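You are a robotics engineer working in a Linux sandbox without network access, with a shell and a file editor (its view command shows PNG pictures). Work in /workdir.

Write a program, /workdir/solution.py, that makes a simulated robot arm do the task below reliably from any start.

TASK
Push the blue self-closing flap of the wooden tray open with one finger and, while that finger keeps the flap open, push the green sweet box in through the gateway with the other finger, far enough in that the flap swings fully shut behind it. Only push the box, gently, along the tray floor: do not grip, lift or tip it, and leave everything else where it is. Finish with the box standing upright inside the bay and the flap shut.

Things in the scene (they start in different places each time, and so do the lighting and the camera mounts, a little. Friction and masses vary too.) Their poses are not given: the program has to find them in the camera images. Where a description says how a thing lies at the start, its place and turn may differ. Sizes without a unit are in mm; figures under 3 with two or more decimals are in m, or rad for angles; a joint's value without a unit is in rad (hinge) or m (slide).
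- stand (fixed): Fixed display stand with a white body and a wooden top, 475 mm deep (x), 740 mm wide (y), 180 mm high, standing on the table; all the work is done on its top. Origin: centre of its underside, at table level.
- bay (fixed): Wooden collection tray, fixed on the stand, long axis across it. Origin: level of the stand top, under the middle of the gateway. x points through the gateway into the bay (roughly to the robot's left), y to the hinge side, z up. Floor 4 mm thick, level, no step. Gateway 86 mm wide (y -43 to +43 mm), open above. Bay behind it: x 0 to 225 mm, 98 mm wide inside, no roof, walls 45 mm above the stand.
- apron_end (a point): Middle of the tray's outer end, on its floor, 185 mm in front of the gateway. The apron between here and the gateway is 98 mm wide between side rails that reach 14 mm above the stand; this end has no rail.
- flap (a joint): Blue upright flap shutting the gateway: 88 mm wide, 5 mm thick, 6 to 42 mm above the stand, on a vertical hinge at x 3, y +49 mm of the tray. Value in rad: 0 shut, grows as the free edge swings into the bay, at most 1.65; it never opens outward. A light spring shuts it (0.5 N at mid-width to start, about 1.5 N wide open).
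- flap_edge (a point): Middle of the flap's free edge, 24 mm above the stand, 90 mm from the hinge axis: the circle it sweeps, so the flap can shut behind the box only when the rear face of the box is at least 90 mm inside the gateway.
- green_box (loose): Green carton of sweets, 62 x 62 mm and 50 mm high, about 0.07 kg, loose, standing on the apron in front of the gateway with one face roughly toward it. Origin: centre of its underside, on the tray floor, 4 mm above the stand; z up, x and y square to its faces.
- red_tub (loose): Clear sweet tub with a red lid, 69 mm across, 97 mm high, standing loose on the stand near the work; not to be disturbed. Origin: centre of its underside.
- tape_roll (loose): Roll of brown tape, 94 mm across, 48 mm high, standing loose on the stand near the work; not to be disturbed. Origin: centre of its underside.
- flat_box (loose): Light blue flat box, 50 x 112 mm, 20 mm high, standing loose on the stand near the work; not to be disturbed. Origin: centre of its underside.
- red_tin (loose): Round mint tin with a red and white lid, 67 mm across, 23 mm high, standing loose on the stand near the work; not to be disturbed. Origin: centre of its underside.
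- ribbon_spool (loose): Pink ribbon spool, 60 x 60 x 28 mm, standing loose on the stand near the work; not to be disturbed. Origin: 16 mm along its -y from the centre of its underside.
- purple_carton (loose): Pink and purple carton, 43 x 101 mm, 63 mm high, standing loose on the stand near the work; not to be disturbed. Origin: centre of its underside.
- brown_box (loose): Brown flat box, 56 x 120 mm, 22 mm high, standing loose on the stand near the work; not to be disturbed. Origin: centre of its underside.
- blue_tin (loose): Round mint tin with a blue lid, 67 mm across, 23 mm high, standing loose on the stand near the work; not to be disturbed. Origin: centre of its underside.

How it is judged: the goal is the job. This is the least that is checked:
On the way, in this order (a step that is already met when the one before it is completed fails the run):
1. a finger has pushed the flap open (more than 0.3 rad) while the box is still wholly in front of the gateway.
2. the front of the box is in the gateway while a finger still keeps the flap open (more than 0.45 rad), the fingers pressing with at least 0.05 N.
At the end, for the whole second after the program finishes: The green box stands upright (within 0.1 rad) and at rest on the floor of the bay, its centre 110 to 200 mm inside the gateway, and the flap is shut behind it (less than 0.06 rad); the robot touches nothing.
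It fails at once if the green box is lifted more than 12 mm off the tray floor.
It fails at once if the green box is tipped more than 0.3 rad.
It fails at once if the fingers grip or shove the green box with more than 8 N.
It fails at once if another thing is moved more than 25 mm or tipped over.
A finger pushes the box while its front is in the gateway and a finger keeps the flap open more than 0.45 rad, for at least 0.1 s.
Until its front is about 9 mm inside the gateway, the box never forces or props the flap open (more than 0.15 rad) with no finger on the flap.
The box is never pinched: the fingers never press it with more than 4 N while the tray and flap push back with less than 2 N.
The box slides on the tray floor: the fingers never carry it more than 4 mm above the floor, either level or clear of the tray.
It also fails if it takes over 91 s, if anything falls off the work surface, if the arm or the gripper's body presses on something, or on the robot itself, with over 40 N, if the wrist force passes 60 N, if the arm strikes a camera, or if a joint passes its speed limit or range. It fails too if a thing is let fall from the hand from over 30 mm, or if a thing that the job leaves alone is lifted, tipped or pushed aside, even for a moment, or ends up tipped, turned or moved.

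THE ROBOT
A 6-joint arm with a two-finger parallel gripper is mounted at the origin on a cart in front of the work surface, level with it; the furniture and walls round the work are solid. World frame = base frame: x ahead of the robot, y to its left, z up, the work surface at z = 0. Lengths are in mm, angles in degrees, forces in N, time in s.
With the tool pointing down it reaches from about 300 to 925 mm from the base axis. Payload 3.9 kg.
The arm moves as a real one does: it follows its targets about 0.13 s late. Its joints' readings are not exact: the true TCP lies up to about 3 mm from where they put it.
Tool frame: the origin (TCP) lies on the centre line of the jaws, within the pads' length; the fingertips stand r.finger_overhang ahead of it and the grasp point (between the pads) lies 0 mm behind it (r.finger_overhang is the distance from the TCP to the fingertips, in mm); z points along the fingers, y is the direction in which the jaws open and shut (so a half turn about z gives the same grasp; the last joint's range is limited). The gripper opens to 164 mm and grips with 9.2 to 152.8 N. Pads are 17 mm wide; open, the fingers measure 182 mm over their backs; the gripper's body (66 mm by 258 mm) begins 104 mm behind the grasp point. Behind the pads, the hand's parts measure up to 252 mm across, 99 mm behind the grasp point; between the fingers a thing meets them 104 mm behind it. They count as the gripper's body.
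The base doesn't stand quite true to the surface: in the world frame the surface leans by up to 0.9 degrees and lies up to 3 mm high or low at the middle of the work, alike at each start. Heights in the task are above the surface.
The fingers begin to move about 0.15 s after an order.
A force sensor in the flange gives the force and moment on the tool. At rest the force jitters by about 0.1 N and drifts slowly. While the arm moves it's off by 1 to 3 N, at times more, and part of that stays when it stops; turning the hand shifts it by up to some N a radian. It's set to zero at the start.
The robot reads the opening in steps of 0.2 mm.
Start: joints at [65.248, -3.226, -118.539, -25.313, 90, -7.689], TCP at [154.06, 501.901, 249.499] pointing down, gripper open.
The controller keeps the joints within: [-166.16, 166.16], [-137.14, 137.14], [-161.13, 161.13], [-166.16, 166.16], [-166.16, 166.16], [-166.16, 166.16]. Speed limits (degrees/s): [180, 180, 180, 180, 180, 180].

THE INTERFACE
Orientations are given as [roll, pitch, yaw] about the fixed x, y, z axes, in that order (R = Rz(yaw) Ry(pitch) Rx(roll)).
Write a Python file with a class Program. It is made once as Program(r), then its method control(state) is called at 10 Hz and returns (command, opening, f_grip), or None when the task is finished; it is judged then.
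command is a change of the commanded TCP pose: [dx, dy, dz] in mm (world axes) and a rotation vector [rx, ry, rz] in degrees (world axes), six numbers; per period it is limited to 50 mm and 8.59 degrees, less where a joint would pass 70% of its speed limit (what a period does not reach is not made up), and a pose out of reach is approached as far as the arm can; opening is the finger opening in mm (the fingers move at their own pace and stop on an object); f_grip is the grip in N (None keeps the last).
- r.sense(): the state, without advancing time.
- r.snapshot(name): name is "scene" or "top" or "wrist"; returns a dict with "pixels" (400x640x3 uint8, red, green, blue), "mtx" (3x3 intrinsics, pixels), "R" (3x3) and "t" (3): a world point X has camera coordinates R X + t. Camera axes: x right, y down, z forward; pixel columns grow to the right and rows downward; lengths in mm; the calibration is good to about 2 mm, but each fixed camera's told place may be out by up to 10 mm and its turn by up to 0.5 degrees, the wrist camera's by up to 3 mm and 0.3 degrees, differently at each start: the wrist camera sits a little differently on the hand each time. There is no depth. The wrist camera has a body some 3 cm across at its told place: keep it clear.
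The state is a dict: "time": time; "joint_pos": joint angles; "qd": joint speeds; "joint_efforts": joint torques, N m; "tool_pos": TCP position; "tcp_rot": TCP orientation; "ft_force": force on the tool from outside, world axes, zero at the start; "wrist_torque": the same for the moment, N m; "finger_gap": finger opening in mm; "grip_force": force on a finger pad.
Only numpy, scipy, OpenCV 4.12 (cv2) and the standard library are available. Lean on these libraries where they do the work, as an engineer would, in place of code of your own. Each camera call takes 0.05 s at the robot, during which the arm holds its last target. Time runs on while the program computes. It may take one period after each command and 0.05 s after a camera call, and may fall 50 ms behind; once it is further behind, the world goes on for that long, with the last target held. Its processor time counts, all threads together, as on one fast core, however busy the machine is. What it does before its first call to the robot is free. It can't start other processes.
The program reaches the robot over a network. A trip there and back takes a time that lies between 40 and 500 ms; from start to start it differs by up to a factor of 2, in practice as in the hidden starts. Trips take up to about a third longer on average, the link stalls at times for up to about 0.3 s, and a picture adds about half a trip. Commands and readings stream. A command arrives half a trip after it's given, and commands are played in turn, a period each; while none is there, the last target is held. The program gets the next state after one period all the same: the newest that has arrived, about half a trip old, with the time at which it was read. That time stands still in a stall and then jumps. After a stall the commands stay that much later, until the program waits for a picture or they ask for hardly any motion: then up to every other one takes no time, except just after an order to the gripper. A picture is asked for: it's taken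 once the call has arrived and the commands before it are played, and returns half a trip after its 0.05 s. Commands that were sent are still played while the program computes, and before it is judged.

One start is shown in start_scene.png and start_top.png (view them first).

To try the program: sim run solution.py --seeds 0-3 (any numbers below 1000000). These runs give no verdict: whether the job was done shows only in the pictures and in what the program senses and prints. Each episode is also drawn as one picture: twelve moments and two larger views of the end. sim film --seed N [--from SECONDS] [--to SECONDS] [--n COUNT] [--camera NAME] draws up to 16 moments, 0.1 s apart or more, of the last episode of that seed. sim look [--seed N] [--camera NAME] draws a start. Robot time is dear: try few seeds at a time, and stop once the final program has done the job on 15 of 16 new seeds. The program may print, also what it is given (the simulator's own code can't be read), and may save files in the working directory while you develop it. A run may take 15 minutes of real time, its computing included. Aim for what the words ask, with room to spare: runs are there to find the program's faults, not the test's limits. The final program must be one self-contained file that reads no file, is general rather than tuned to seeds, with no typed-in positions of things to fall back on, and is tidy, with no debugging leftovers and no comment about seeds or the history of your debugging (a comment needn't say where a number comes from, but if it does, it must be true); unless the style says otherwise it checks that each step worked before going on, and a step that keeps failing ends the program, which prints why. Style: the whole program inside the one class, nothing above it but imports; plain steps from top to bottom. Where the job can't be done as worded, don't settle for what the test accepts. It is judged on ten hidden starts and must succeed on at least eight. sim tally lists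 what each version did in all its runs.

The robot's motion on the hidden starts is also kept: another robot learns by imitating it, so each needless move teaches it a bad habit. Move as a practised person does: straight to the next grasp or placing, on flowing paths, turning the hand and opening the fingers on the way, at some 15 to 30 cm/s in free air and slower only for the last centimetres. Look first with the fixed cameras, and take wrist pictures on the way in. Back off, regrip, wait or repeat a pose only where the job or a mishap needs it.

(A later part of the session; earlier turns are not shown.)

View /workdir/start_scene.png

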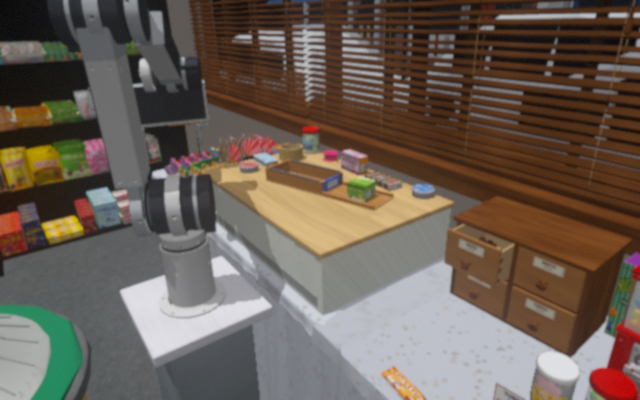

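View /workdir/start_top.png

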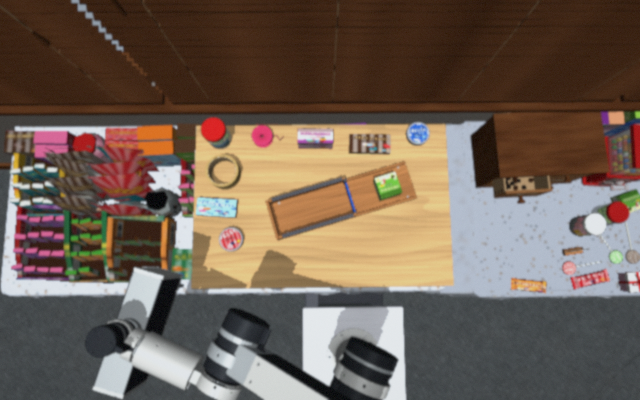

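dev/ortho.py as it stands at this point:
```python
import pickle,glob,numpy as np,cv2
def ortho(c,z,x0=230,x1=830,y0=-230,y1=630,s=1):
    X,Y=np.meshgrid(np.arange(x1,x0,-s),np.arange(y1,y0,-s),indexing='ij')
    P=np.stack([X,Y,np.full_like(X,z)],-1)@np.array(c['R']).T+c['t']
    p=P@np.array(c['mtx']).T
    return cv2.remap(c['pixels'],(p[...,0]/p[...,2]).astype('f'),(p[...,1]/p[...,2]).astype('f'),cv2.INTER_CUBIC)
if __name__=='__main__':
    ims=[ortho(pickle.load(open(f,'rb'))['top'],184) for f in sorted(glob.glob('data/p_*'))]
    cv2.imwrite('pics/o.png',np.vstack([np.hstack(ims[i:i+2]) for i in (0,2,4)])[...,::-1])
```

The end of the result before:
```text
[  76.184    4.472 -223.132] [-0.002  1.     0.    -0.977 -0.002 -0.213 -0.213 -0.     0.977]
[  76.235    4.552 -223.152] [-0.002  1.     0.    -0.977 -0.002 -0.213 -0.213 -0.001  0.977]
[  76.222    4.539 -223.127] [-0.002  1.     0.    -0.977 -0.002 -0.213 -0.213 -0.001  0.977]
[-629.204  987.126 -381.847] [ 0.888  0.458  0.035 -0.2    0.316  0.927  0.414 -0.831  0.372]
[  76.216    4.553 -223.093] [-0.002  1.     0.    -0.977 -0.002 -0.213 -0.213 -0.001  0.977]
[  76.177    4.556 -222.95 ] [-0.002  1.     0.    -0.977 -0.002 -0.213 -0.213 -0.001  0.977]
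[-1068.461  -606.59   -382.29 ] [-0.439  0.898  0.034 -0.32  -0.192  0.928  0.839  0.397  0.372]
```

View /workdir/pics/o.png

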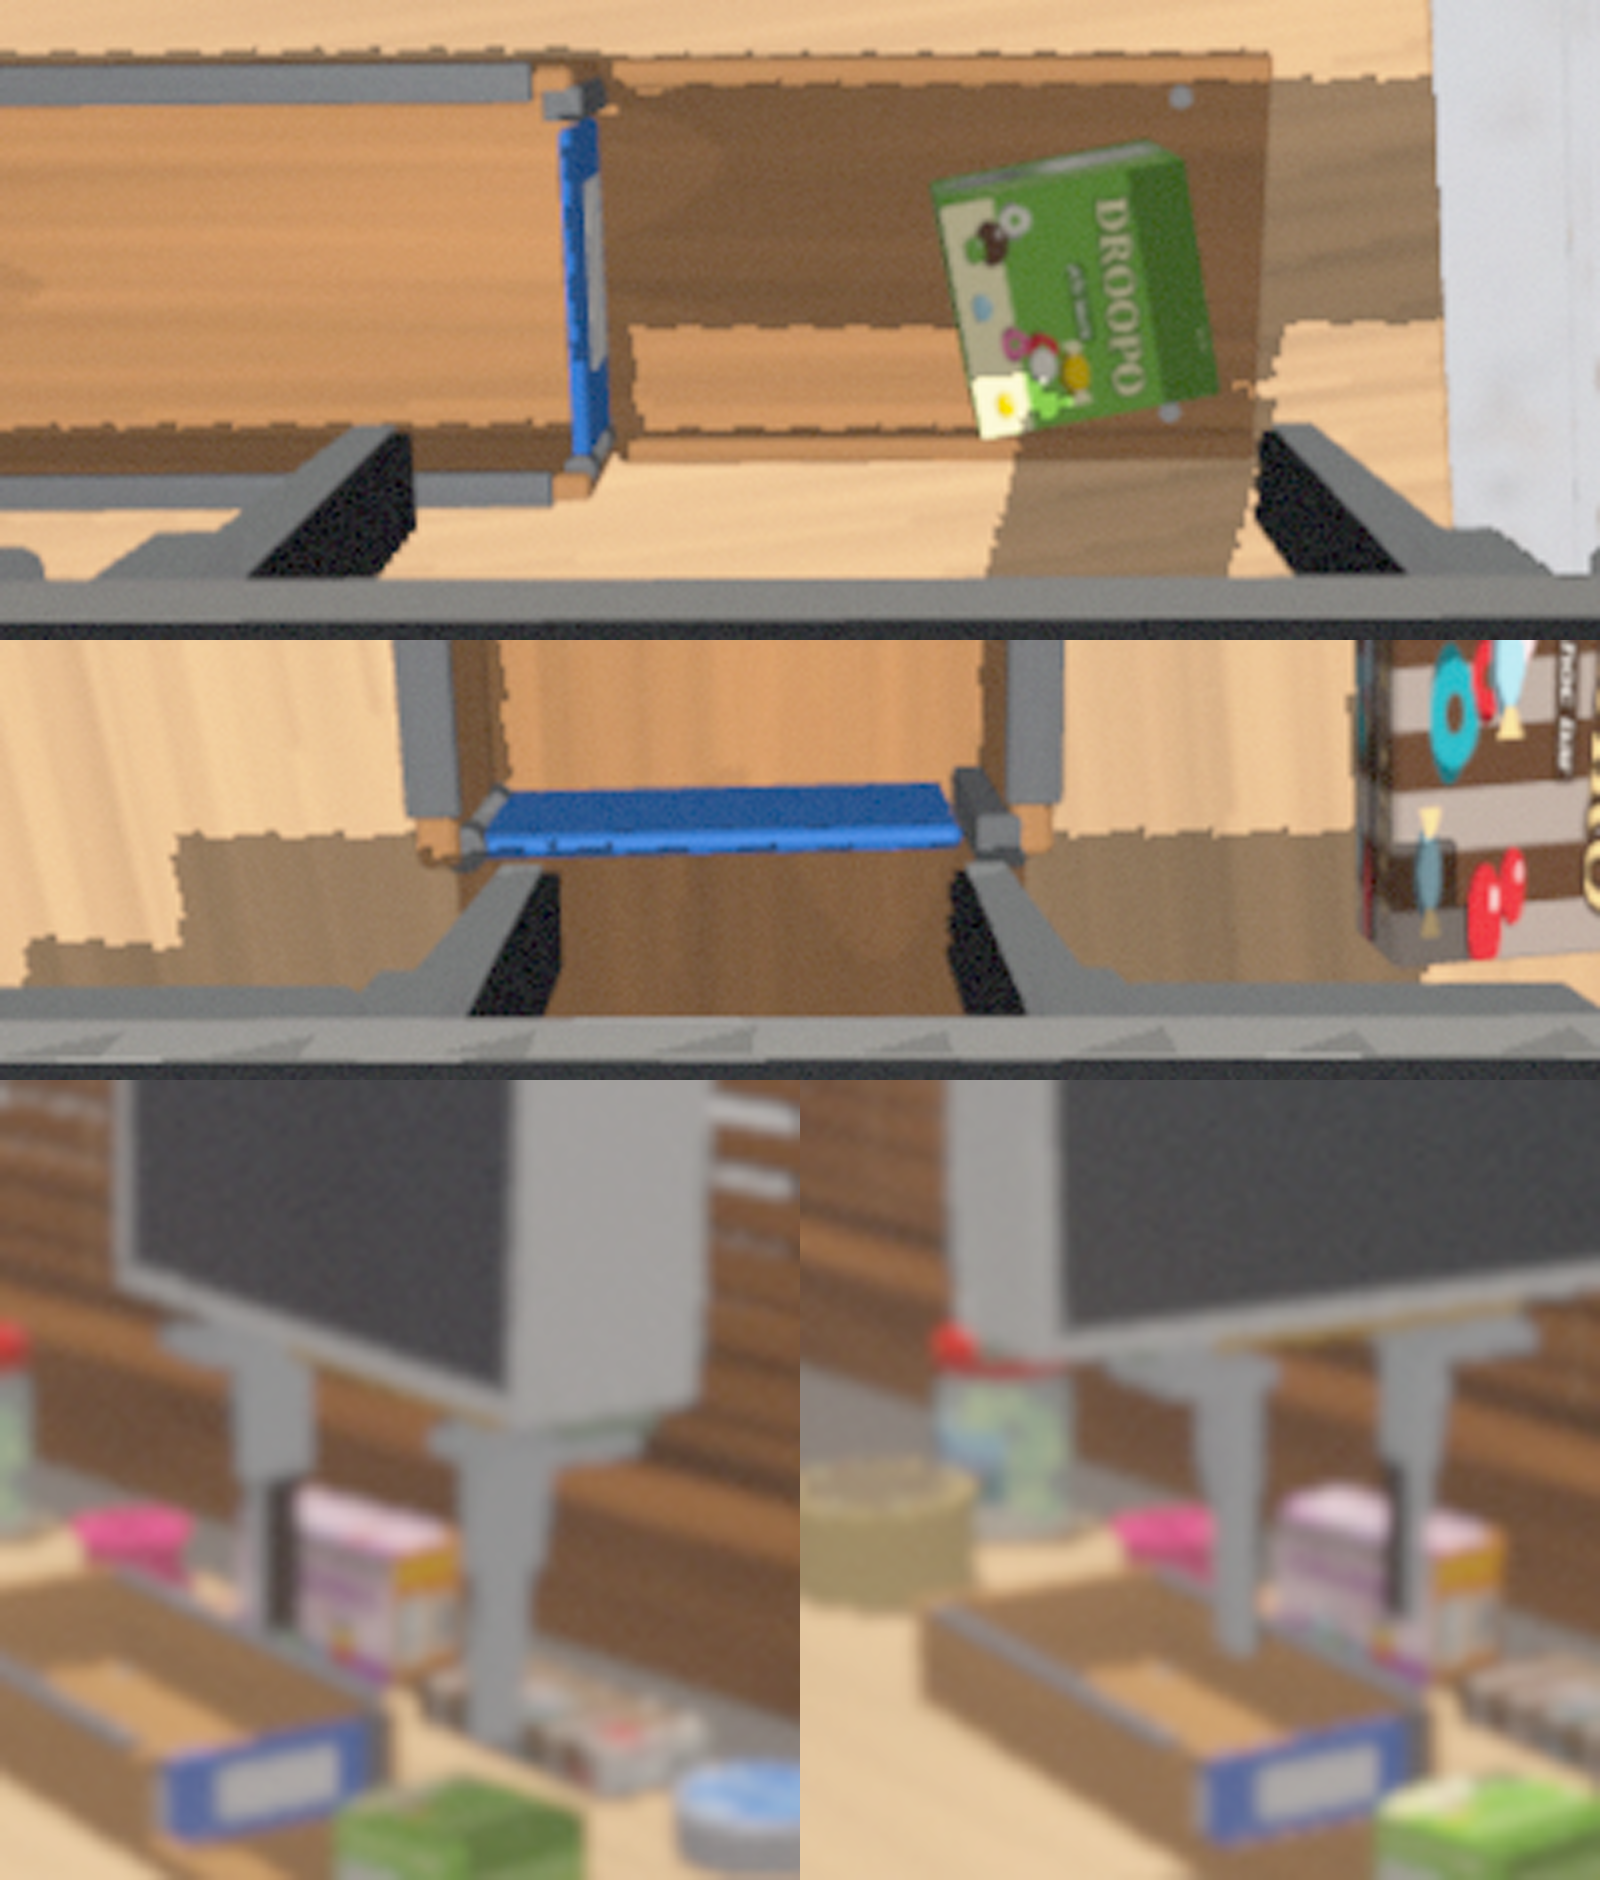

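```bash
cd /workdir; python3 - <<'E'
import pickle,glob,numpy as np,cv2
top,pics,log=pickle.load(open(sorted(glob.glob('data/w_*'))[-1],'rb'))
def plan(c,o,a,z,x0,x1,y0,y1,s):
    X,Y=np.meshgrid(np.arange(x0,x1,s),np.arange(y1,y0,-s))
    ca,sa=np.cos(np.radians(a)),np.sin(np.radians(a))
    p=(np.stack([o[0]+ca*X-sa*Y,o[1]+sa*X+ca*Y,np.full_like(X,z)],-1)@c['R'].T+c['t'])@c['mtx'].T
    im=cv2.remap(c['pixels'],(p[...,0]/p[...,2]).astype('f'),(p[...,1]/p[...,2]).astype('f'),cv2.INTER_CUBIC)
    im=(255*(im/255)**.7).astype('u1')
    for x in range(x0,x1,10):
        for y in range(y0,y1,10):
            cv2.circle(im,(int((x-x0)/s),int((y1-y)/s)),2 if x%50==0 and y%50==0 else 1,(255,0,0) if x and y else (0,0,0),-1)
    return im
o=(508,-35.6);a=82.9
ims=[plan(pics[i][0],o,a,225,-190,250,-70,70,.25) for i in (0,1,5)]
cv2.imwrite('pics/o.png',np.vstack(ims)[...,::-1])
E
```

View /workdir/pics/o.png

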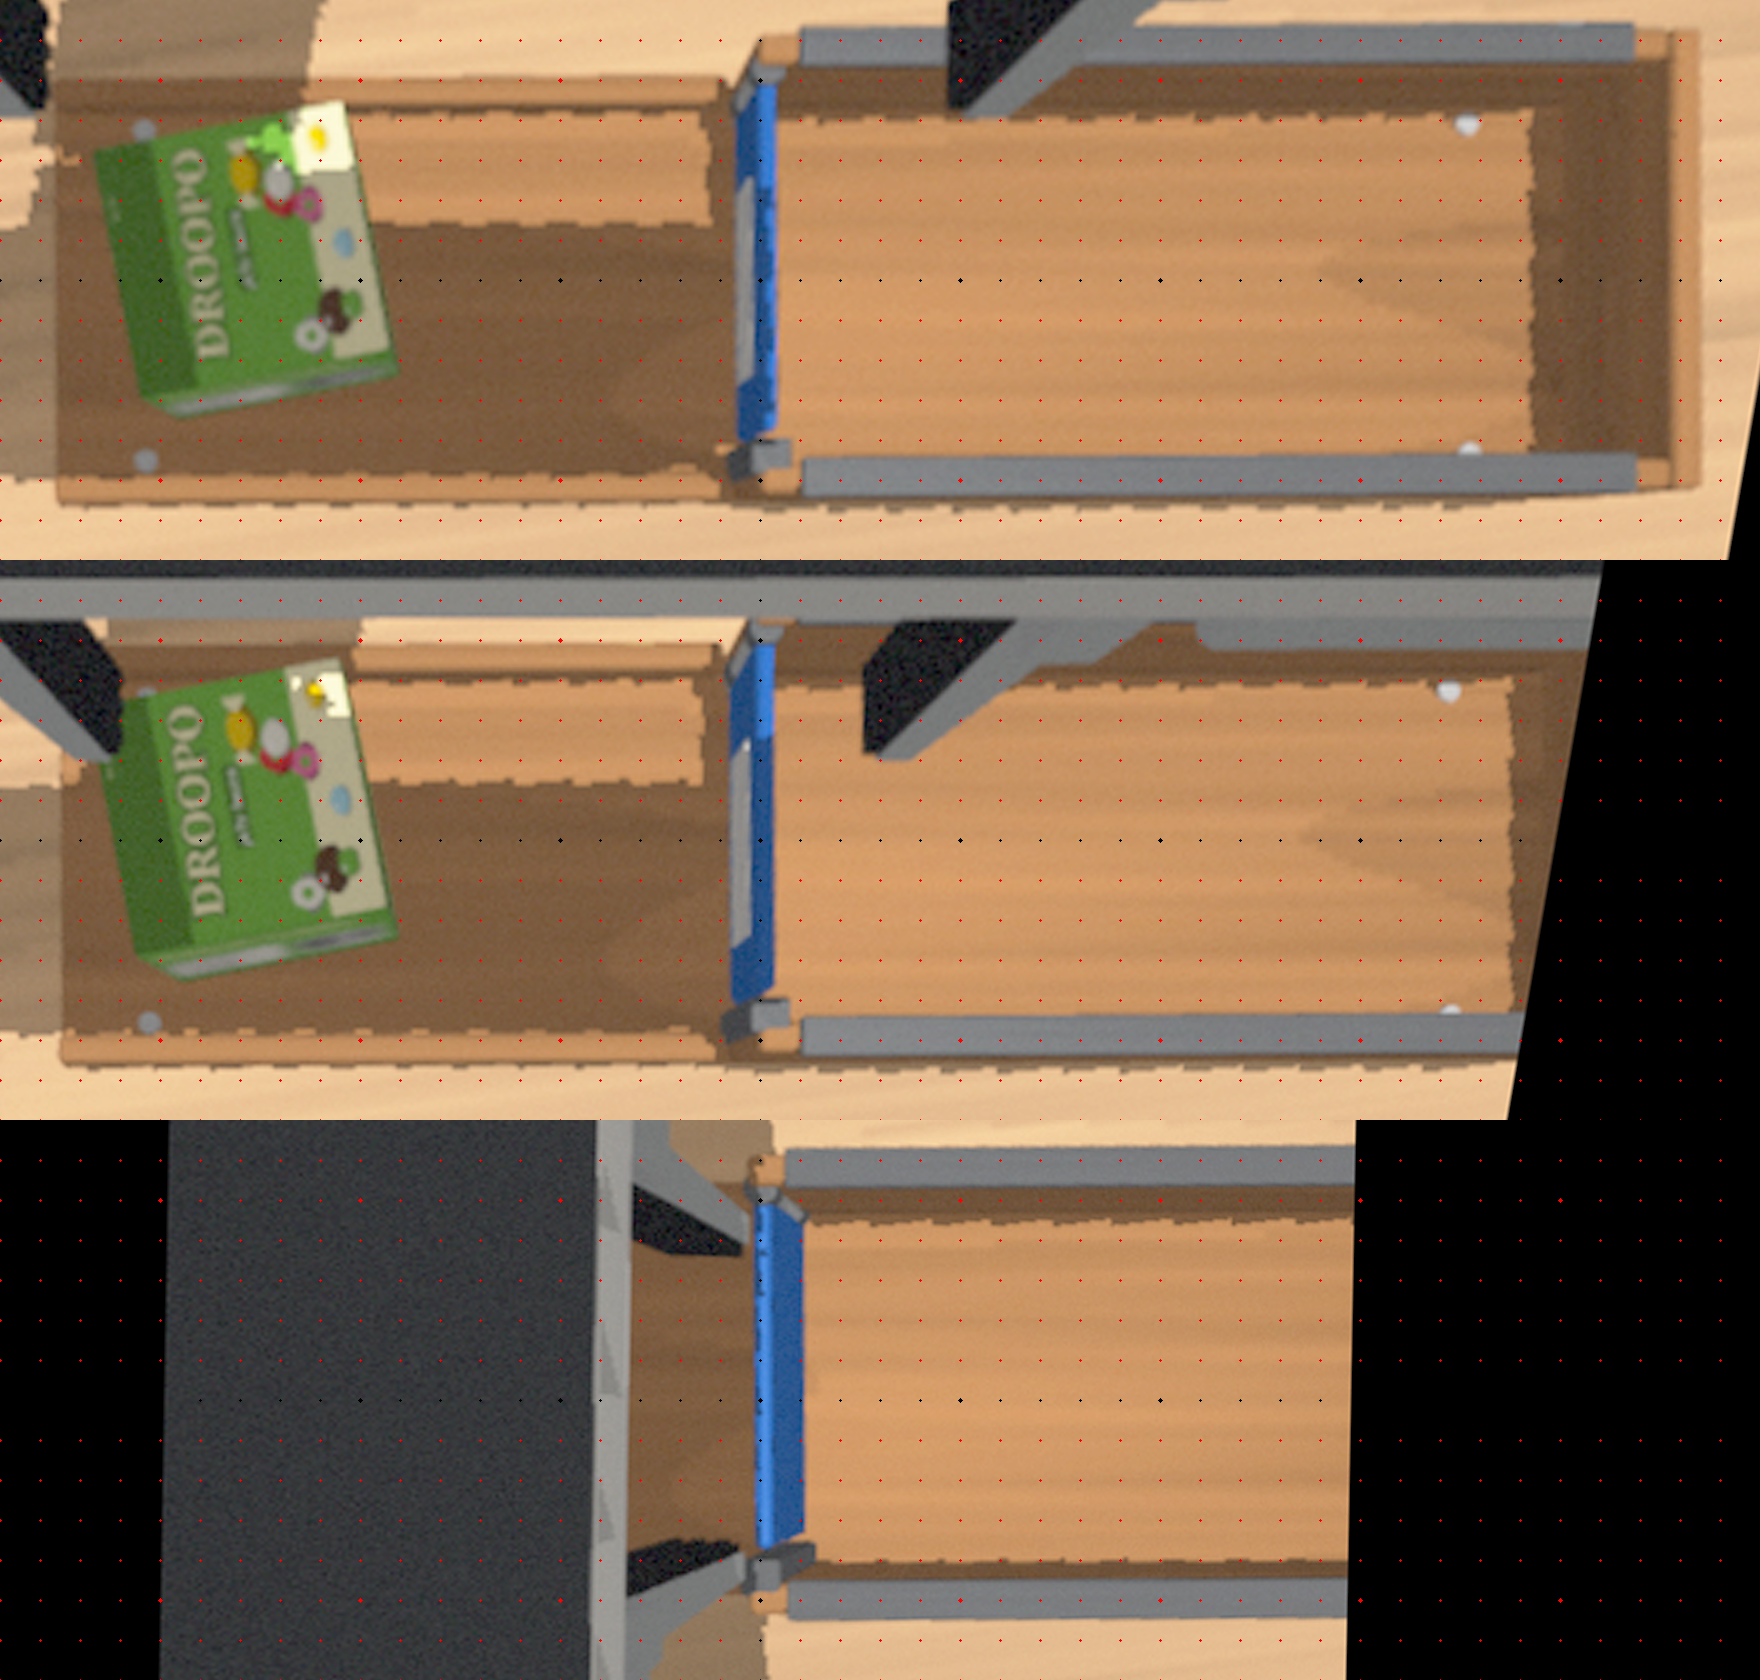

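```bash
cd /workdir; cat > dev/fit.py <<'E'
import pickle,glob,numpy as np,cv2,time
from scipy.optimize import least_squares
from scipy.spatial.transform import Rotation as Ro
np.set_printoptions(precision=2,suppress=True,linewidth=150)
def proj(c,P):
    p=(P@c['R'].T+c['t'])@c['mtx'].T; return p[...,:2]/p[...,2:]
def place(p,P): return Ro.from_euler('z',p[3],degrees=True).apply(np.reshape(P,(-1,3))).reshape(np.shape(P))+p[:3]
def fit(c,feat,model,p0,sig,reaches,thr,n=20):
    p=np.array(p0,float)
    u=np.linspace(0,1,n)[:,None]
    def pts(p):
        S=model(p); return proj(c,S[:,:1]*(1-u)+S[:,1:]*u)
    for reach in reaches:
        q=pts(p); d=q[:,-1]-q[:,0]; d/=np.linalg.norm(d,axis=1)[:,None]
        N=np.repeat(d[:,::-1]*[1,-1],n,0); q=q.reshape(-1,2)
        o=np.arange(-reach-1,reach+1.01,.25)
        g=cv2.remap(feat,(q[:,None]+o[:,None]*N[:,None]).astype('f'),None,cv2.INTER_CUBIC)
        g=g[:,8:]-g[:,:-8]; k=g.argmax(1); ok=(g.max(1)>thr)&(k>0)&(k<g.shape[1]-1)&(q[:,1]<260)&(q[:,0]>3)&(q[:,0]<636)&(q[:,1]>3)
        e=q+o[k+4][:,None]*N
        f=lambda p:np.r_[((pts(p).reshape(-1,2)-e)*N).sum(1)[ok],(p-p0)/sig*.3]
        r=least_squares(f,p,loss='cauchy',f_scale=max(.5,reach/5),x_scale=sig); p=r.x
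    res=np.full(len(q),np.nan); res[ok]=r.fun[:ok.sum()]
    return p,res.reshape(-1,n),e[ok]
if __name__=='__main__':
  top,pics,log=pickle.load(open(sorted(glob.glob('data/w_*'))[-1],'rb'))
  for i in (0,1,2,4,5):
    c,s=pics[i]; im=cv2.GaussianBlur(c['pixels'].astype('f'),(0,0),.7)
    R=Ro.from_euler('xyz',s['tcp_rot'],degrees=True).as_matrix(); g=s['finger_gap']/2
    lum=np.log(im.mean(2)+10)
    def pad(p):
        w,t=p[3],p[4]
        S=np.array([[[6,g,t],[-6,g,t]],[[-6,-g,t],[6,-g,t]],[[w,g,-20],[w,g,8]],[[w,-g,8],[w,-g,-20]],[[-w,g,9],[-w,g,0]],[[-w,-g,0],[-w,-g,9]]])[:,::-1]
        return (S+p[:3])@R.T+s['tool_pos']
    p,res,e=fit(c,lum,pad,[0,0,0,8.5,11],np.array([2,2,2,2,1e-3]),(7,3,2),.15)
    print(i,'pad',p,np.nanmedian(res,1),np.isfinite(res).sum(1))
    vis=cv2.resize(c['pixels'],None,fx=3,fy=3,interpolation=cv2.INTER_CUBIC)
    for q in e: cv2.circle(vis,tuple(np.int32(q*3+1)),1,(255,0,0),-1)
    wood=(im[...,0]-im[...,2])/(im.sum(2)+15)
    def tray(p):
        a,b=p[4],p[5]
        S=np.array([[[20,a,45],[205,a,45]],[[205,b,45],[20,b,45]],[[205,-a,45],[20,-a,45]],[[20,-b,45],[205,-b,45]],[[5.5,35,42],[5.5,-30,42]],[[p[6],a+2,45],[p[6],b-2,45]],[[p[6],-b+2,45],[p[6],-a-2,45]]])[:,::-1]
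        return place(p,S)
    p,res,e=fit(c,wood,tray,[503,-37,180,83.1,49,58.5,11],np.array([5,5,1e-3,2,2,2,2]),(5,3,2),.06)
    print(i,'tray',p,np.nanmedian(res,1),np.isfinite(res).sum(1))
    for q in e: cv2.circle(vis,tuple(np.int32(q*3+1)),1,(0,255,0),-1)
    if i==0: cv2.imwrite('pics/o.png',vis[300:850,:1500,::-1])
E
python3 dev/fit.py; python3 - <<'E'
import pickle,glob,numpy as np,cv2,sys
sys.path.insert(0,'/workdir/dev')
from ortho import ortho
out=[]
for f in sorted(glob.glob('/workdir/data/p_*')):
    im=ortho(pickle.load(open(f,'rb'))['top'],220,330,730,-330,330,1.5).astype('f')
    b=(im[...,2]-im[...,0])/(im.sum(2)+15); g=(im[...,1]-np.maximum(im[...,0],im[...,2]))/(im.sum(2)+15)
    out.append(np.dstack([(b>.06)*255,(g>.03)*255,(b>.12)*255]))
cv2.imwrite('/workdir/pics/o2.png',np.vstack([np.hstack(out[:3]),np.hstack(out[3:])]).astype('u1'))
E
```

View /workdir/pics/o.png

View /workdir/pics/o2.png

```text
0 pad [ 1.55  0.48 -4.7   8.33 11.  ] [ 0.01  0.03  0.27 -0.25  0.25 -0.23] [20 20 20 20 20 20]
0 tray [503.   -41.26 180.    83.22  48.67  58.72  13.47] [ 0.01 -0.01 -0.01  0.01 -0.02   nan -0.01] [17 16 19 20 15  0  4]
1 pad [ 1.46  0.46 -4.61  8.48 11.  ] [-0.25  0.24  0.01  0.02  0.27 -0.24] [20 20 20 20 20 20]
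1 tray [503.03 -38.62 180.    83.2   48.7   58.83  10.75] [  nan   nan -0.    0.01   nan   nan -0.06] [ 0  0 17 18  0  0  4]
2 pad [ 1.42  0.4  -4.48  8.54 11.  ] [-0.02  0.12  0.04  0.03  0.24 -0.25] [20 20 19 20 20 20]
2 tray [502.87 -38.85 180.    83.18  48.62  58.89  10.72] [  nan   nan -0.01 -0.     nan   nan -0.06] [ 0  0 14 14  0  0  4]
4 pad [ 4.09  0.48 -6.35 10.5  11.  ] [-0.33 -0.   -0.49  0.14 -0.05  0.04] [17 17  9  9 20 20]
4 tray [502.84 -38.98 180.    83.19  48.63  58.88  10.7 ] [  nan   nan -0.   -0.01   nan   nan -0.06] [ 0  0 14 14  0  0  4]
5 pad [ 2.89  0.46 -5.28  9.76 11.  ] [0.01 0.01 0.05 0.07 0.   0.  ] [19 19 14 18 20 20]
5 tray [503.59 -39.15 180.    83.18  48.74  58.8   11.  ] [-0.01  0.    0.03 -0.03 -0.01   nan   nan] [14 14 14 14  1  0  0]
/workdir/dev/fit.py:44: RuntimeWarning: All-NaN slice encountered
  print(i,'tray',p,np.nanmedian(res,1),np.isfinite(res).sum(1))
```

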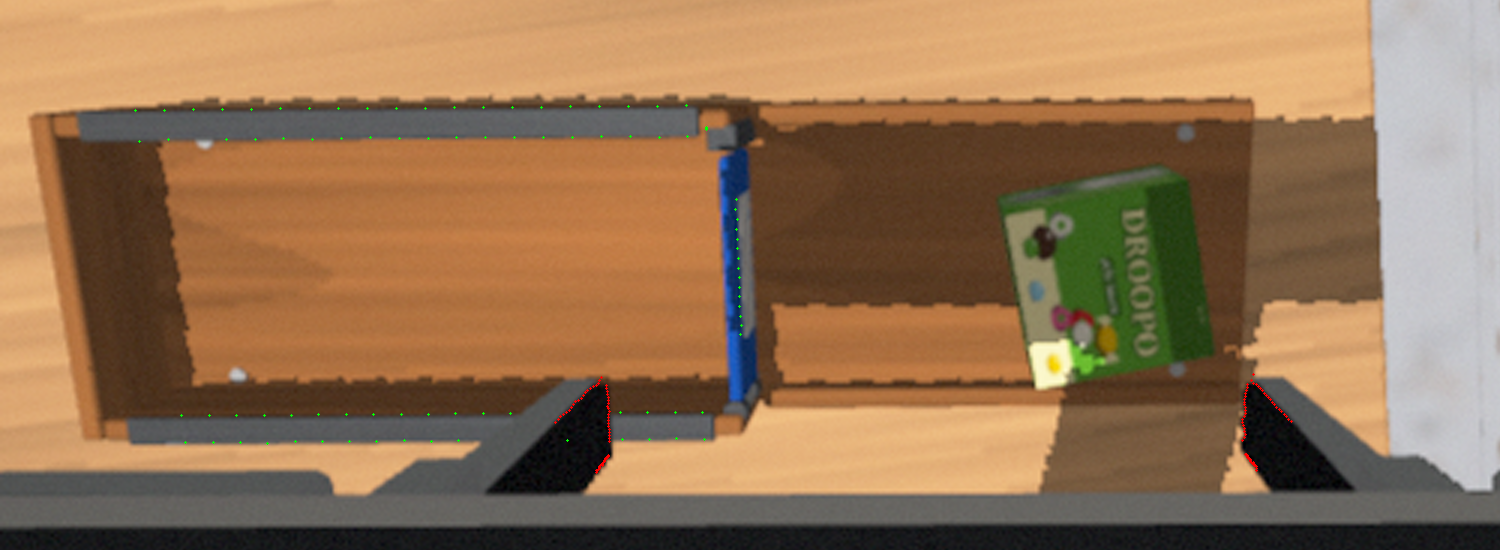

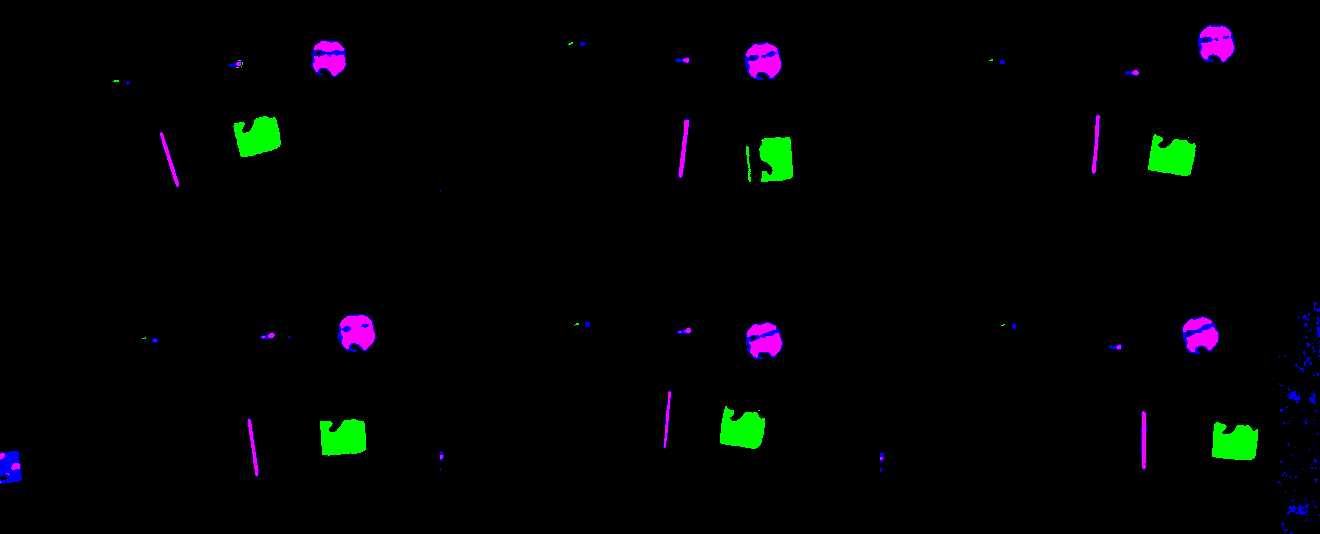

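```bash
cd /workdir; cat > solution.py <<'E'
import cv2
import numpy as np
from scipy.optimize import least_squares
from scipy.spatial.transform import Rotation


class Program:
    """Holds the flap open with one finger while the other pushes the box into the bay.

    The fingers straddle the box: the "holder" ahead of it, the "pusher" behind it. The holder
    opens the flap and stays on it while the hand turns and closes round it, so that the pusher
    takes the box past the holder, along the far wall. Lifting the hand lets the flap shut.

    Lengths are in mm, angles in degrees. The tray and the box have a pose (x, y, z, yaw); the
    hand has (x, y, z, yaw, opening). In the tray's frame the hand's yaw is the direction from
    the pusher to the holder.
    """

    # The things and the hand.
    STAND_TOP = 180.0
    FLOOR = 4.0
    HALF_GATE = 43.0
    HALF_BAY = 49.0
    HALF_BOX = 31.0
    BOX_HEIGHT = 50.0
    HALF_PAD = 8.5
    FINGER = 9.0            # thickness
    PAD_END = 8.0           # how far the black pad reaches ahead of the TCP
    BODY_ROW = 255          # below this row the wrist camera sees only the hand

    # The plan, in the tray's frame.
    LOOK = (-55.0, 40.0, 165.0)
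    TIP_HEIGHT = 20.0
    OPENING = 116.0
    GATE_STOP = (-40.0, -4.0)   # centre of the box, lined up just short of the gateway
    HOLD = (77.0, 40.5)         # x of the holder and y of its outermost corner, flap wide open
    REAR_END = 100.0            # x of the box's rear face at the end

    # Motion.
    PERIOD = 0.1
    FREE_SPEED = 280.0
    PUSH_SPEED = 60.0
    TURN_SPEED = 60.0
    FINGER_SPEED = 110.0
    GRIP = 9.2
    KNOCK = 8.0             # change of wrist force within 0.3 s that means a collision, N
    TRIES = 3

    def __init__(self, r):
        self.r = r
        self.state = None
        self.hand = None    # commanded pose, world frame
        self.mount = None   # told rotation and place of the wrist camera on the hand
        self.tray = None    # world frame
        self.steps = self.run()

    def control(self, state):
        self.state = state
        return next(self.steps, None)

    def run(self):
        state = self.state
        self.hand = np.r_[state["tool_pos"], state["tcp_rot"][2], state["finger_gap"]]
        try:
            self.note_camera_mount()
            self.tray, _ = self.see("top", self.find_roughly)
            yield from self.fly_to_tray()
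            box = self.see("wrist", self.find_precisely)
            yield from self.open_flap_and_line_up(box)
            box = self.see("wrist", self.check_at_gateway)
            yield from self.push_past_holder(box)
            yield from self.let_flap_go()
            box = self.see("wrist", self.check_finished)
            print(f"Done: the box is {box[0]:.0f} mm inside the gateway and the flap is shut.")
        except RuntimeError as why:
            print(f"Stopped: {why}.")
            yield from self.lift_clear()

    # ---- Steps

    def fly_to_tray(self):
        """Climb over the things on the stand and sweep across to where the wrist camera sees the tray."""
        goal = self.hand_in_world([*self.LOOK, 0, self.OPENING])
        above = self.hand + 0.25 * (goal - self.hand)
        above[2] = goal[2]
        yield from self.follow([above, goal], self.FREE_SPEED, blend=0.6)

    def open_flap_and_line_up(self, box):
        """Straddle the box and move toward the bay: the holder opens the flap, the flat pad squares the box."""
        rear = self.place(box, [-self.HALF_BOX, 0, 0])[:2]
        goal = np.subtract(self.GATE_STOP, [self.HALF_BOX, 0])
        drift = np.degrees(np.arctan2(goal[1] - rear[1], goal[0] - rear[0]))
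        off_centre = self.HALF_BOX * np.tan(np.radians(0.55 * box[3] - drift))
        start = rear + [self.OPENING / 2, off_centre]
        goal = goal + [self.OPENING / 2, off_centre]
        behind = start - [12, 0]
        low = self.TIP_HEIGHT + self.r.finger_overhang
        path = [[*behind, low + 75], [*behind, low + 25], [*behind, low], [*start, low], [*goal, low]]
        path = [self.hand_in_world([*p, 0, self.OPENING]) for p in path]
        speeds = [200, 200, 90, self.PUSH_SPEED, self.PUSH_SPEED]
        yield from self.follow(path, speeds, guarded=True)

    def push_past_holder(self, box):
        """Swing the flap wide and keep the holder on it while the pusher takes the box in.

        The pusher's corner bears a little to the hinge side of the box's middle. That steers the
        box's nose away from the holder, to the far wall, which then guides it.
        """
        off_centre = self.HALF_BOX * np.tan(np.radians(15 + box[3]))
        x0, y0, _ = self.place(box, [-self.HALF_BOX, off_centre, 0])
        y_past_post = -self.HALF_GATE + 3 + self.HALF_BOX + off_centre
        y_by_wall = -self.HALF_BAY + 2 + self.HALF_BOX + off_centre
        xs = np.linspace(x0, self.REAR_END, 60)
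        ys = np.interp(xs, [x0, -20, 10, 50], [y0, y_past_post, y_past_post, y_by_wall])
        unload = self.hand - np.r_[self.place([0, 0, 0, self.tray[3]], [3, 0, 0]), 0, 0]
        path = [unload, self.holding(x0 - 3, y0)] + [self.holding(x, y) for x, y in zip(xs, ys)]
        yield from self.follow(path, self.PUSH_SPEED, blend=0.3, guarded=True)

    def let_flap_go(self):
        """Lift both fingers out, drawing back from the box, to where the wrist camera sees the gateway."""
        back = np.r_[self.place([0, 0, 0, self.tray[3]], [-1, 0, 0]), 0, 0]
        up = np.array([0, 0, 1, 0, 0])
        path = [self.hand + b * back + u * up for b, u in ((3, 3), (5, 45), (75, 110))]
        yield from self.follow(path, [40, 150, 200], guarded=True)

    def lift_clear(self):
        goal = self.hand.copy()
        goal[2] = max(goal[2], self.STAND_TOP + 100)
        if goal[2] > self.hand[2] and self.tray is not None:
            yield from self.follow([goal], 100)

    # ---- Motion

    def holding(self, x, y):
        """Hand pose with the pusher's leading corner at (x, y) of the tray and the holder on the wide open flap."""
        angle = 0.0
        for _ in range(8):
            along = np.array([np.cos(angle), np.sin(angle)])
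            across = np.array([-along[1], along[0]])
            pusher = np.array([x, y]) - self.FINGER / 2 * along + self.HALF_PAD * across
            half_width = self.FINGER / 2 * abs(along[1]) + self.HALF_PAD * abs(along[0])
            span = np.subtract(self.HOLD, [0, half_width]) - pusher
            angle = np.arctan2(span[1], span[0])
        return self.hand_in_world([*(pusher + span / 2), self.TIP_HEIGHT + self.r.finger_overhang,
                                   np.degrees(angle), np.hypot(*span) - self.FINGER])

    def hand_in_world(self, pose):
        return np.r_[self.place(self.tray, pose[:3]), self.tray[3] + pose[3] - 90, pose[4]]

    def follow(self, waypoints, speeds, blend=0.4, guarded=False):
        """Stream the hand through world poses; averaging over `blend` seconds rounds corners and eases the ends."""
        path = np.vstack([self.hand, waypoints])
        legs = np.diff(path, axis=0)
        times = np.cumsum(np.r_[0, np.max([np.linalg.norm(legs[:, :3], axis=1) / speeds,
                                           abs(legs[:, 3]) / self.TURN_SPEED,
                                           abs(legs[:, 4]) / self.FINGER_SPEED], axis=0)])
        forces = []
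        for now in np.arange(1, np.ceil((times[-1] + blend) / self.PERIOD) + 1) * self.PERIOD:
            forces.append(np.array(self.state["ft_force"]))
            if guarded and np.linalg.norm(forces[-1] - forces[-4:][0]) > self.KNOCK:
                raise RuntimeError("the hand ran into something")
            window = np.linspace(now - blend, now, 21)
            pose = np.array([np.interp(window, times, axis).mean() for axis in path.T])
            step, self.hand = pose - self.hand, pose
            yield [*step[:3], 0.0, 0.0, step[3]], pose[4], self.GRIP

    # ---- Looking

    def see(self, camera, reader):
        """Read a picture, taking another if the reader objects to it."""
        for _ in range(self.TRIES):
            try:
                return reader(self.r.snapshot(camera))
            except RuntimeError as error:
                why = error
        raise why

    def note_camera_mount(self):
        picture = self.r.snapshot("wrist")
        turn = Rotation.from_euler("xyz", self.state["tcp_rot"], degrees=True).as_matrix()
        self.mount = picture["R"] @ turn, picture["R"] @ self.state["tool_pos"] + picture["t"]

    def find_roughly(self, picture):
        """World poses of the tray and the box: a thin blue bar with a green square in front of it."""
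        red, green, blue = self.colour_shares(picture)
        flaps = self.blobs(picture, blue - red, 0.07, self.STAND_TOP + 36)
        boxes = self.blobs(picture, green - np.maximum(red, blue), 0.03, self.STAND_TOP + 48)
        for flap, length, width, flap_yaw in flaps:
            for box, long_side, short_side, box_yaw in boxes:
                if not (65 < length < 110 and width < 25 and long_side < 90 and short_side > 40):
                    continue
                tray = np.r_[flap, self.STAND_TOP, flap_yaw % 180 + 90]
                if self.in_frame(tray, np.r_[box, 0, 0])[0] > 0:
                    tray[3] -= 180
                tray[:3] = self.place(tray, [-3, -3, 0])
                box = np.r_[box, self.STAND_TOP + self.FLOOR, tray[3] + (box_yaw - tray[3] + 45) % 90 - 45]
                x, y, _, _ = self.in_frame(tray, box)
                if -185 < x < -self.HALF_BOX and abs(y) < self.HALF_BAY:
                    return tray, box
        raise RuntimeError("cannot find the blue flap with the green box in front of it")

    def find_precisely(self, picture):
        """Fix the tray's pose from close by, and return the box's pose in the tray's frame."""
        picture = self.calibrated(picture)
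        tray, box = self.find_roughly(picture)
        self.tray = self.fit_tray(picture, tray)
        return self.fit_box(picture, self.in_frame(self.tray, box))

    def check_at_gateway(self, picture):
        """Return the box's pose, provided that it will clear the gatepost."""
        box = self.fit_box(self.calibrated(picture), [*self.GATE_STOP, self.FLOOR, 0])
        corner = self.place(box, [self.HALF_BOX, -self.HALF_BOX, 0])
        if corner[1] < -self.HALF_GATE + 1.5:
            raise RuntimeError("the box is not lined up with the gateway")
        return box

    def check_finished(self, picture):
        """Return the box's pose, provided that it is well inside the bay with the flap shut."""
        picture = self.calibrated(picture)
        red, _, blue = self.colour_shares(picture)
        top_of_flap = self.place(self.tray, np.linspace([3, -36, 41], [3, 36, 41], 20))
        if np.mean(self.sample(blue - red, self.project(picture, top_of_flap)) > 0.07) < 0.9:
            raise RuntimeError("the flap has not shut")
        expected = [self.REAR_END + self.HALF_BOX, self.HALF_BOX - self.HALF_BAY, self.FLOOR, 0]
        box = self.fit_box(picture, expected)
        if not 110 < box[0] < 200:
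            raise RuntimeError("the box is not far enough into the bay")
        return box

    def calibrated(self, picture):
        """Correct the wrist camera's told place so that the black finger pads appear where they are."""
        y, x, z = self.hand[4] / 2, self.HALF_PAD, self.PAD_END
        outline = np.array([[x, y, z - 30], [x, y, z], [-x, y, z], [-x, y, z - 10]])
        edges = np.stack([outline[:-1], outline[1:]], axis=1)
        edges = np.vstack([edges, edges[:, ::-1] * [1, -1, 1]])
        from_hand = dict(picture, R=self.mount[0], t=self.mount[1])
        darkness = np.minimum(picture["pixels"].max(axis=2), 50).astype(np.float32) / 100
        shift = self.fit_edges("the fingers", from_hand, darkness, lambda s: edges + s, [0, 0, 0], [2, 2, 2])
        return dict(picture, t=picture["t"] + self.mount[0] @ shift)

    def fit_tray(self, picture, guess):
        """World pose of the tray, from the grey caps on the bay's walls and the outline of the shut flap."""
        inner, outer, z = 48.5, 58.5, 46
        edges = np.array([[[20, inner, z], [205, inner, z]], [[205, outer, z], [20, outer, z]],
                          [[205, -inner, z], [20, -inner, z]], [[20, -outer, z], [205, -outer, z]],
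                          [[5.5, -32, 42], [5.5, 36, 42]], [[0.5, 36, 6], [0.5, -32, 6]]])
        red, _, blue = self.colour_shares(picture)
        return self.fit_edges("the tray", picture, red - blue, lambda p: self.place(p, edges), guess, [5, 5, 3, 3])

    def fit_box(self, picture, guess):
        """Pose of the box in the tray's frame, from its outline against the wood."""
        corners = self.HALF_BOX * np.array([[1, -1, 0], [1, 1, 0], [-1, 1, 0], [-1, -1, 0]])
        edges = np.stack([corners, np.roll(corners, -1, axis=0)], axis=1)
        eye = self.in_frame(guess, self.in_frame(self.tray, np.r_[-picture["R"].T @ picture["t"], 0]))
        side_hidden = edges.mean(axis=1) @ eye[:3] < self.HALF_BOX ** 2
        edges[side_hidden, :, 2] = self.BOX_HEIGHT
        red, green, _ = self.colour_shares(picture)
        return self.fit_edges("the box", picture, red - green, lambda p: self.place(self.tray, self.place(p, edges)),
                              guess, [6, 6, 0.01, 6])

    def fit_edges(self, name, picture, image, model, guess, spread):
        """Adjust parameters until the edges of model(parameters) lie on steps in a wrist image.

        The image must rise from the left of each edge to its right. `spread` says how far each
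        parameter is expected to be from `guess`.
        """
        along = np.linspace(0.05, 0.95, 20)[:, None]
        image = cv2.GaussianBlur(image, (0, 0), 0.7)

        def points(parameters):
            edges = model(parameters)
            return self.project(picture, edges[:, :1] * (1 - along) + edges[:, 1:] * along)

        parameters = np.array(guess, float)
        for reach in (12, 6, 3):
            expected = points(parameters)
            normals = np.gradient(expected, axis=1)[..., ::-1] * [-1, 1]
            normals /= np.linalg.norm(normals, axis=2, keepdims=True)
            offsets = np.arange(-reach - 1, reach + 1.1, 0.25)
            profiles = self.sample(image, expected[:, :, None] + offsets[:, None] * normals[:, :, None])
            rises = profiles[..., 8:] - profiles[..., :-8]
            found = expected + offsets[rises.argmax(axis=2) + 4, None] * normals
            in_view = np.all((expected > 3) & (expected < [image.shape[1] - 4, self.BODY_ROW]), axis=2)
            usable = in_view & (rises.max(axis=2) > 0.04)

            def misses(p):
                return np.r_[np.sum((points(p) - found) * normals, axis=2)[usable], 0.5 * (p - guess) / spread]

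            fit = least_squares(misses, parameters, loss="cauchy", f_scale=reach / 5, x_scale=spread, ftol=1e-4)
            parameters = fit.x
        if np.sum(abs(fit.fun[:usable.sum()]) < 1.2) < max(20, 0.55 * in_view.sum()):
            raise RuntimeError(f"cannot make out {name} in the wrist picture")
        return parameters

    def blobs(self, picture, image, threshold, height):
        """(centre, length, width, yaw) of each patch above the threshold, laid on a level plane."""
        count, labels, stats, _ = cv2.connectedComponentsWithStats((image > threshold).astype(np.uint8))
        to_plane = np.linalg.inv(picture["mtx"] @ np.c_[picture["R"][:, :2], picture["R"][:, 2] * height + picture["t"]])
        patches = []
        for label in range(1, count):
            if stats[label, cv2.CC_STAT_AREA] >= 20:
                pixels = cv2.findNonZero((labels == label).astype(np.uint8)).astype(np.float32)
                centre, (a, b), yaw = cv2.minAreaRect(cv2.perspectiveTransform(pixels, to_plane))
                patches.append((centre, max(a, b), min(a, b), yaw if a > b else yaw + 90))
        return patches

    # ---- Geometry and pixels

    @staticmethod
    def colour_shares(picture):
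        """Red, green and blue as shares of the brightness, which shadows hardly change."""
        pixels = picture["pixels"].astype(np.float32)
        return np.moveaxis(pixels / (pixels.sum(axis=2, keepdims=True) + 15), 2, 0)

    @staticmethod
    def sample(image, pixels):
        rows = pixels.reshape(len(pixels), -1, 2).astype(np.float32)
        return cv2.remap(image, rows, None, cv2.INTER_CUBIC).reshape(pixels.shape[:-1])

    @staticmethod
    def project(picture, points):
        rays = (points @ picture["R"].T + picture["t"]) @ picture["mtx"].T
        return rays[..., :2] / rays[..., 2:]

    @staticmethod
    def place(frame, points):
        """Points given in a frame, as seen from outside it."""
        return np.asarray(points) @ Rotation.from_euler("z", frame[3], degrees=True).as_matrix().T + frame[:3]

    @classmethod
    def in_frame(cls, frame, pose):
        """A pose given outside a frame, as seen from within it."""
        return np.r_[cls.place([0, 0, 0, -frame[3]], pose[:3] - np.asarray(frame[:3])), pose[3] - frame[3]]
E
cat > dev/wrap_look.py <<'E'

import pickle,time
Base=Program
class Program(Base):
    def run(s):
        st=s.state; s.hand=np.r_[st["tool_pos"], st["tcp_rot"][2], st["finger_gap"]]
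        s.note_camera_mount(); s.tray,b=s.see("top",s.find_roughly); print(s.tray,b)
        yield from s.fly_to_tray()
        pics=[(s.r.snapshot('wrist'),s.hand.copy(),s.r.sense())]
        pics+=[(s.r.snapshot('wrist'),s.hand.copy(),s.r.sense())]
        yield from s.follow([s.hand_in_world([-10,0,120,90,140])],200)
        s.r.snapshot('wrist')
        pics+=[(s.r.snapshot('wrist'),s.hand.copy(),s.r.sense())]
        pickle.dump((s.mount,s.tray,pics),open('/workdir/data/l_%d.pkl'%int(time.time()*1000),'wb'))
E
cat solution.py dev/wrap_look.py > dev/t.py; sim run dev/t.py --seeds 1-4
```

```text
seed 1: ran (9.39 s)
  peaks (forces smoothed over 0.04 s; joint_speed as a share of its limit): {'wrist_N': 1.46, 'joint_speed': 0.31}
  printed:
    [494.84725807  74.49561309 180.         107.12584877] [525.45489502 -55.04469299 184.         103.18086624]
seed 2: ran (9.59 s)
  peaks (forces smoothed over 0.04 s; joint_speed as a share of its limit): {'wrist_N': 1.39, 'joint_speed': 0.31}
  printed:
    [518.46783574   2.63804422 180.          84.89241791] [ 495.13818359 -106.2904129   184.           80.49095154]
seed 3: ran (9.25 s)
  peaks (forces smoothed over 0.04 s; joint_speed as a share of its limit): {'wrist_N': 1.17, 'joint_speed': 0.31}
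  printed:
    [464.0429884  -51.93340803 180.          98.03018284] [ 474.36730957 -182.71676636  184.           94.52021599]
seed 4: ran (9.77 s)
  peaks (forces smoothed over 0.04 s; joint_speed as a share of its limit): {'wrist_N': 1.43, 'joint_speed': 0.31}
  printed:
    [504.93696027 -13.82347772 180.          85.00061798] [ 488.18673706 -122.10820007  184.           82.25969696]
seed 1 drawn, picture: /workdir/pics/film_11_1.png
seed 2 drawn, picture: /workdir/pics/film_11_2.png
seed 3 drawn, picture: /workdir/pics/film_11_3.png
seed 4 drawn, picture: /workdir/pics/film_11_4.png
4 run
```

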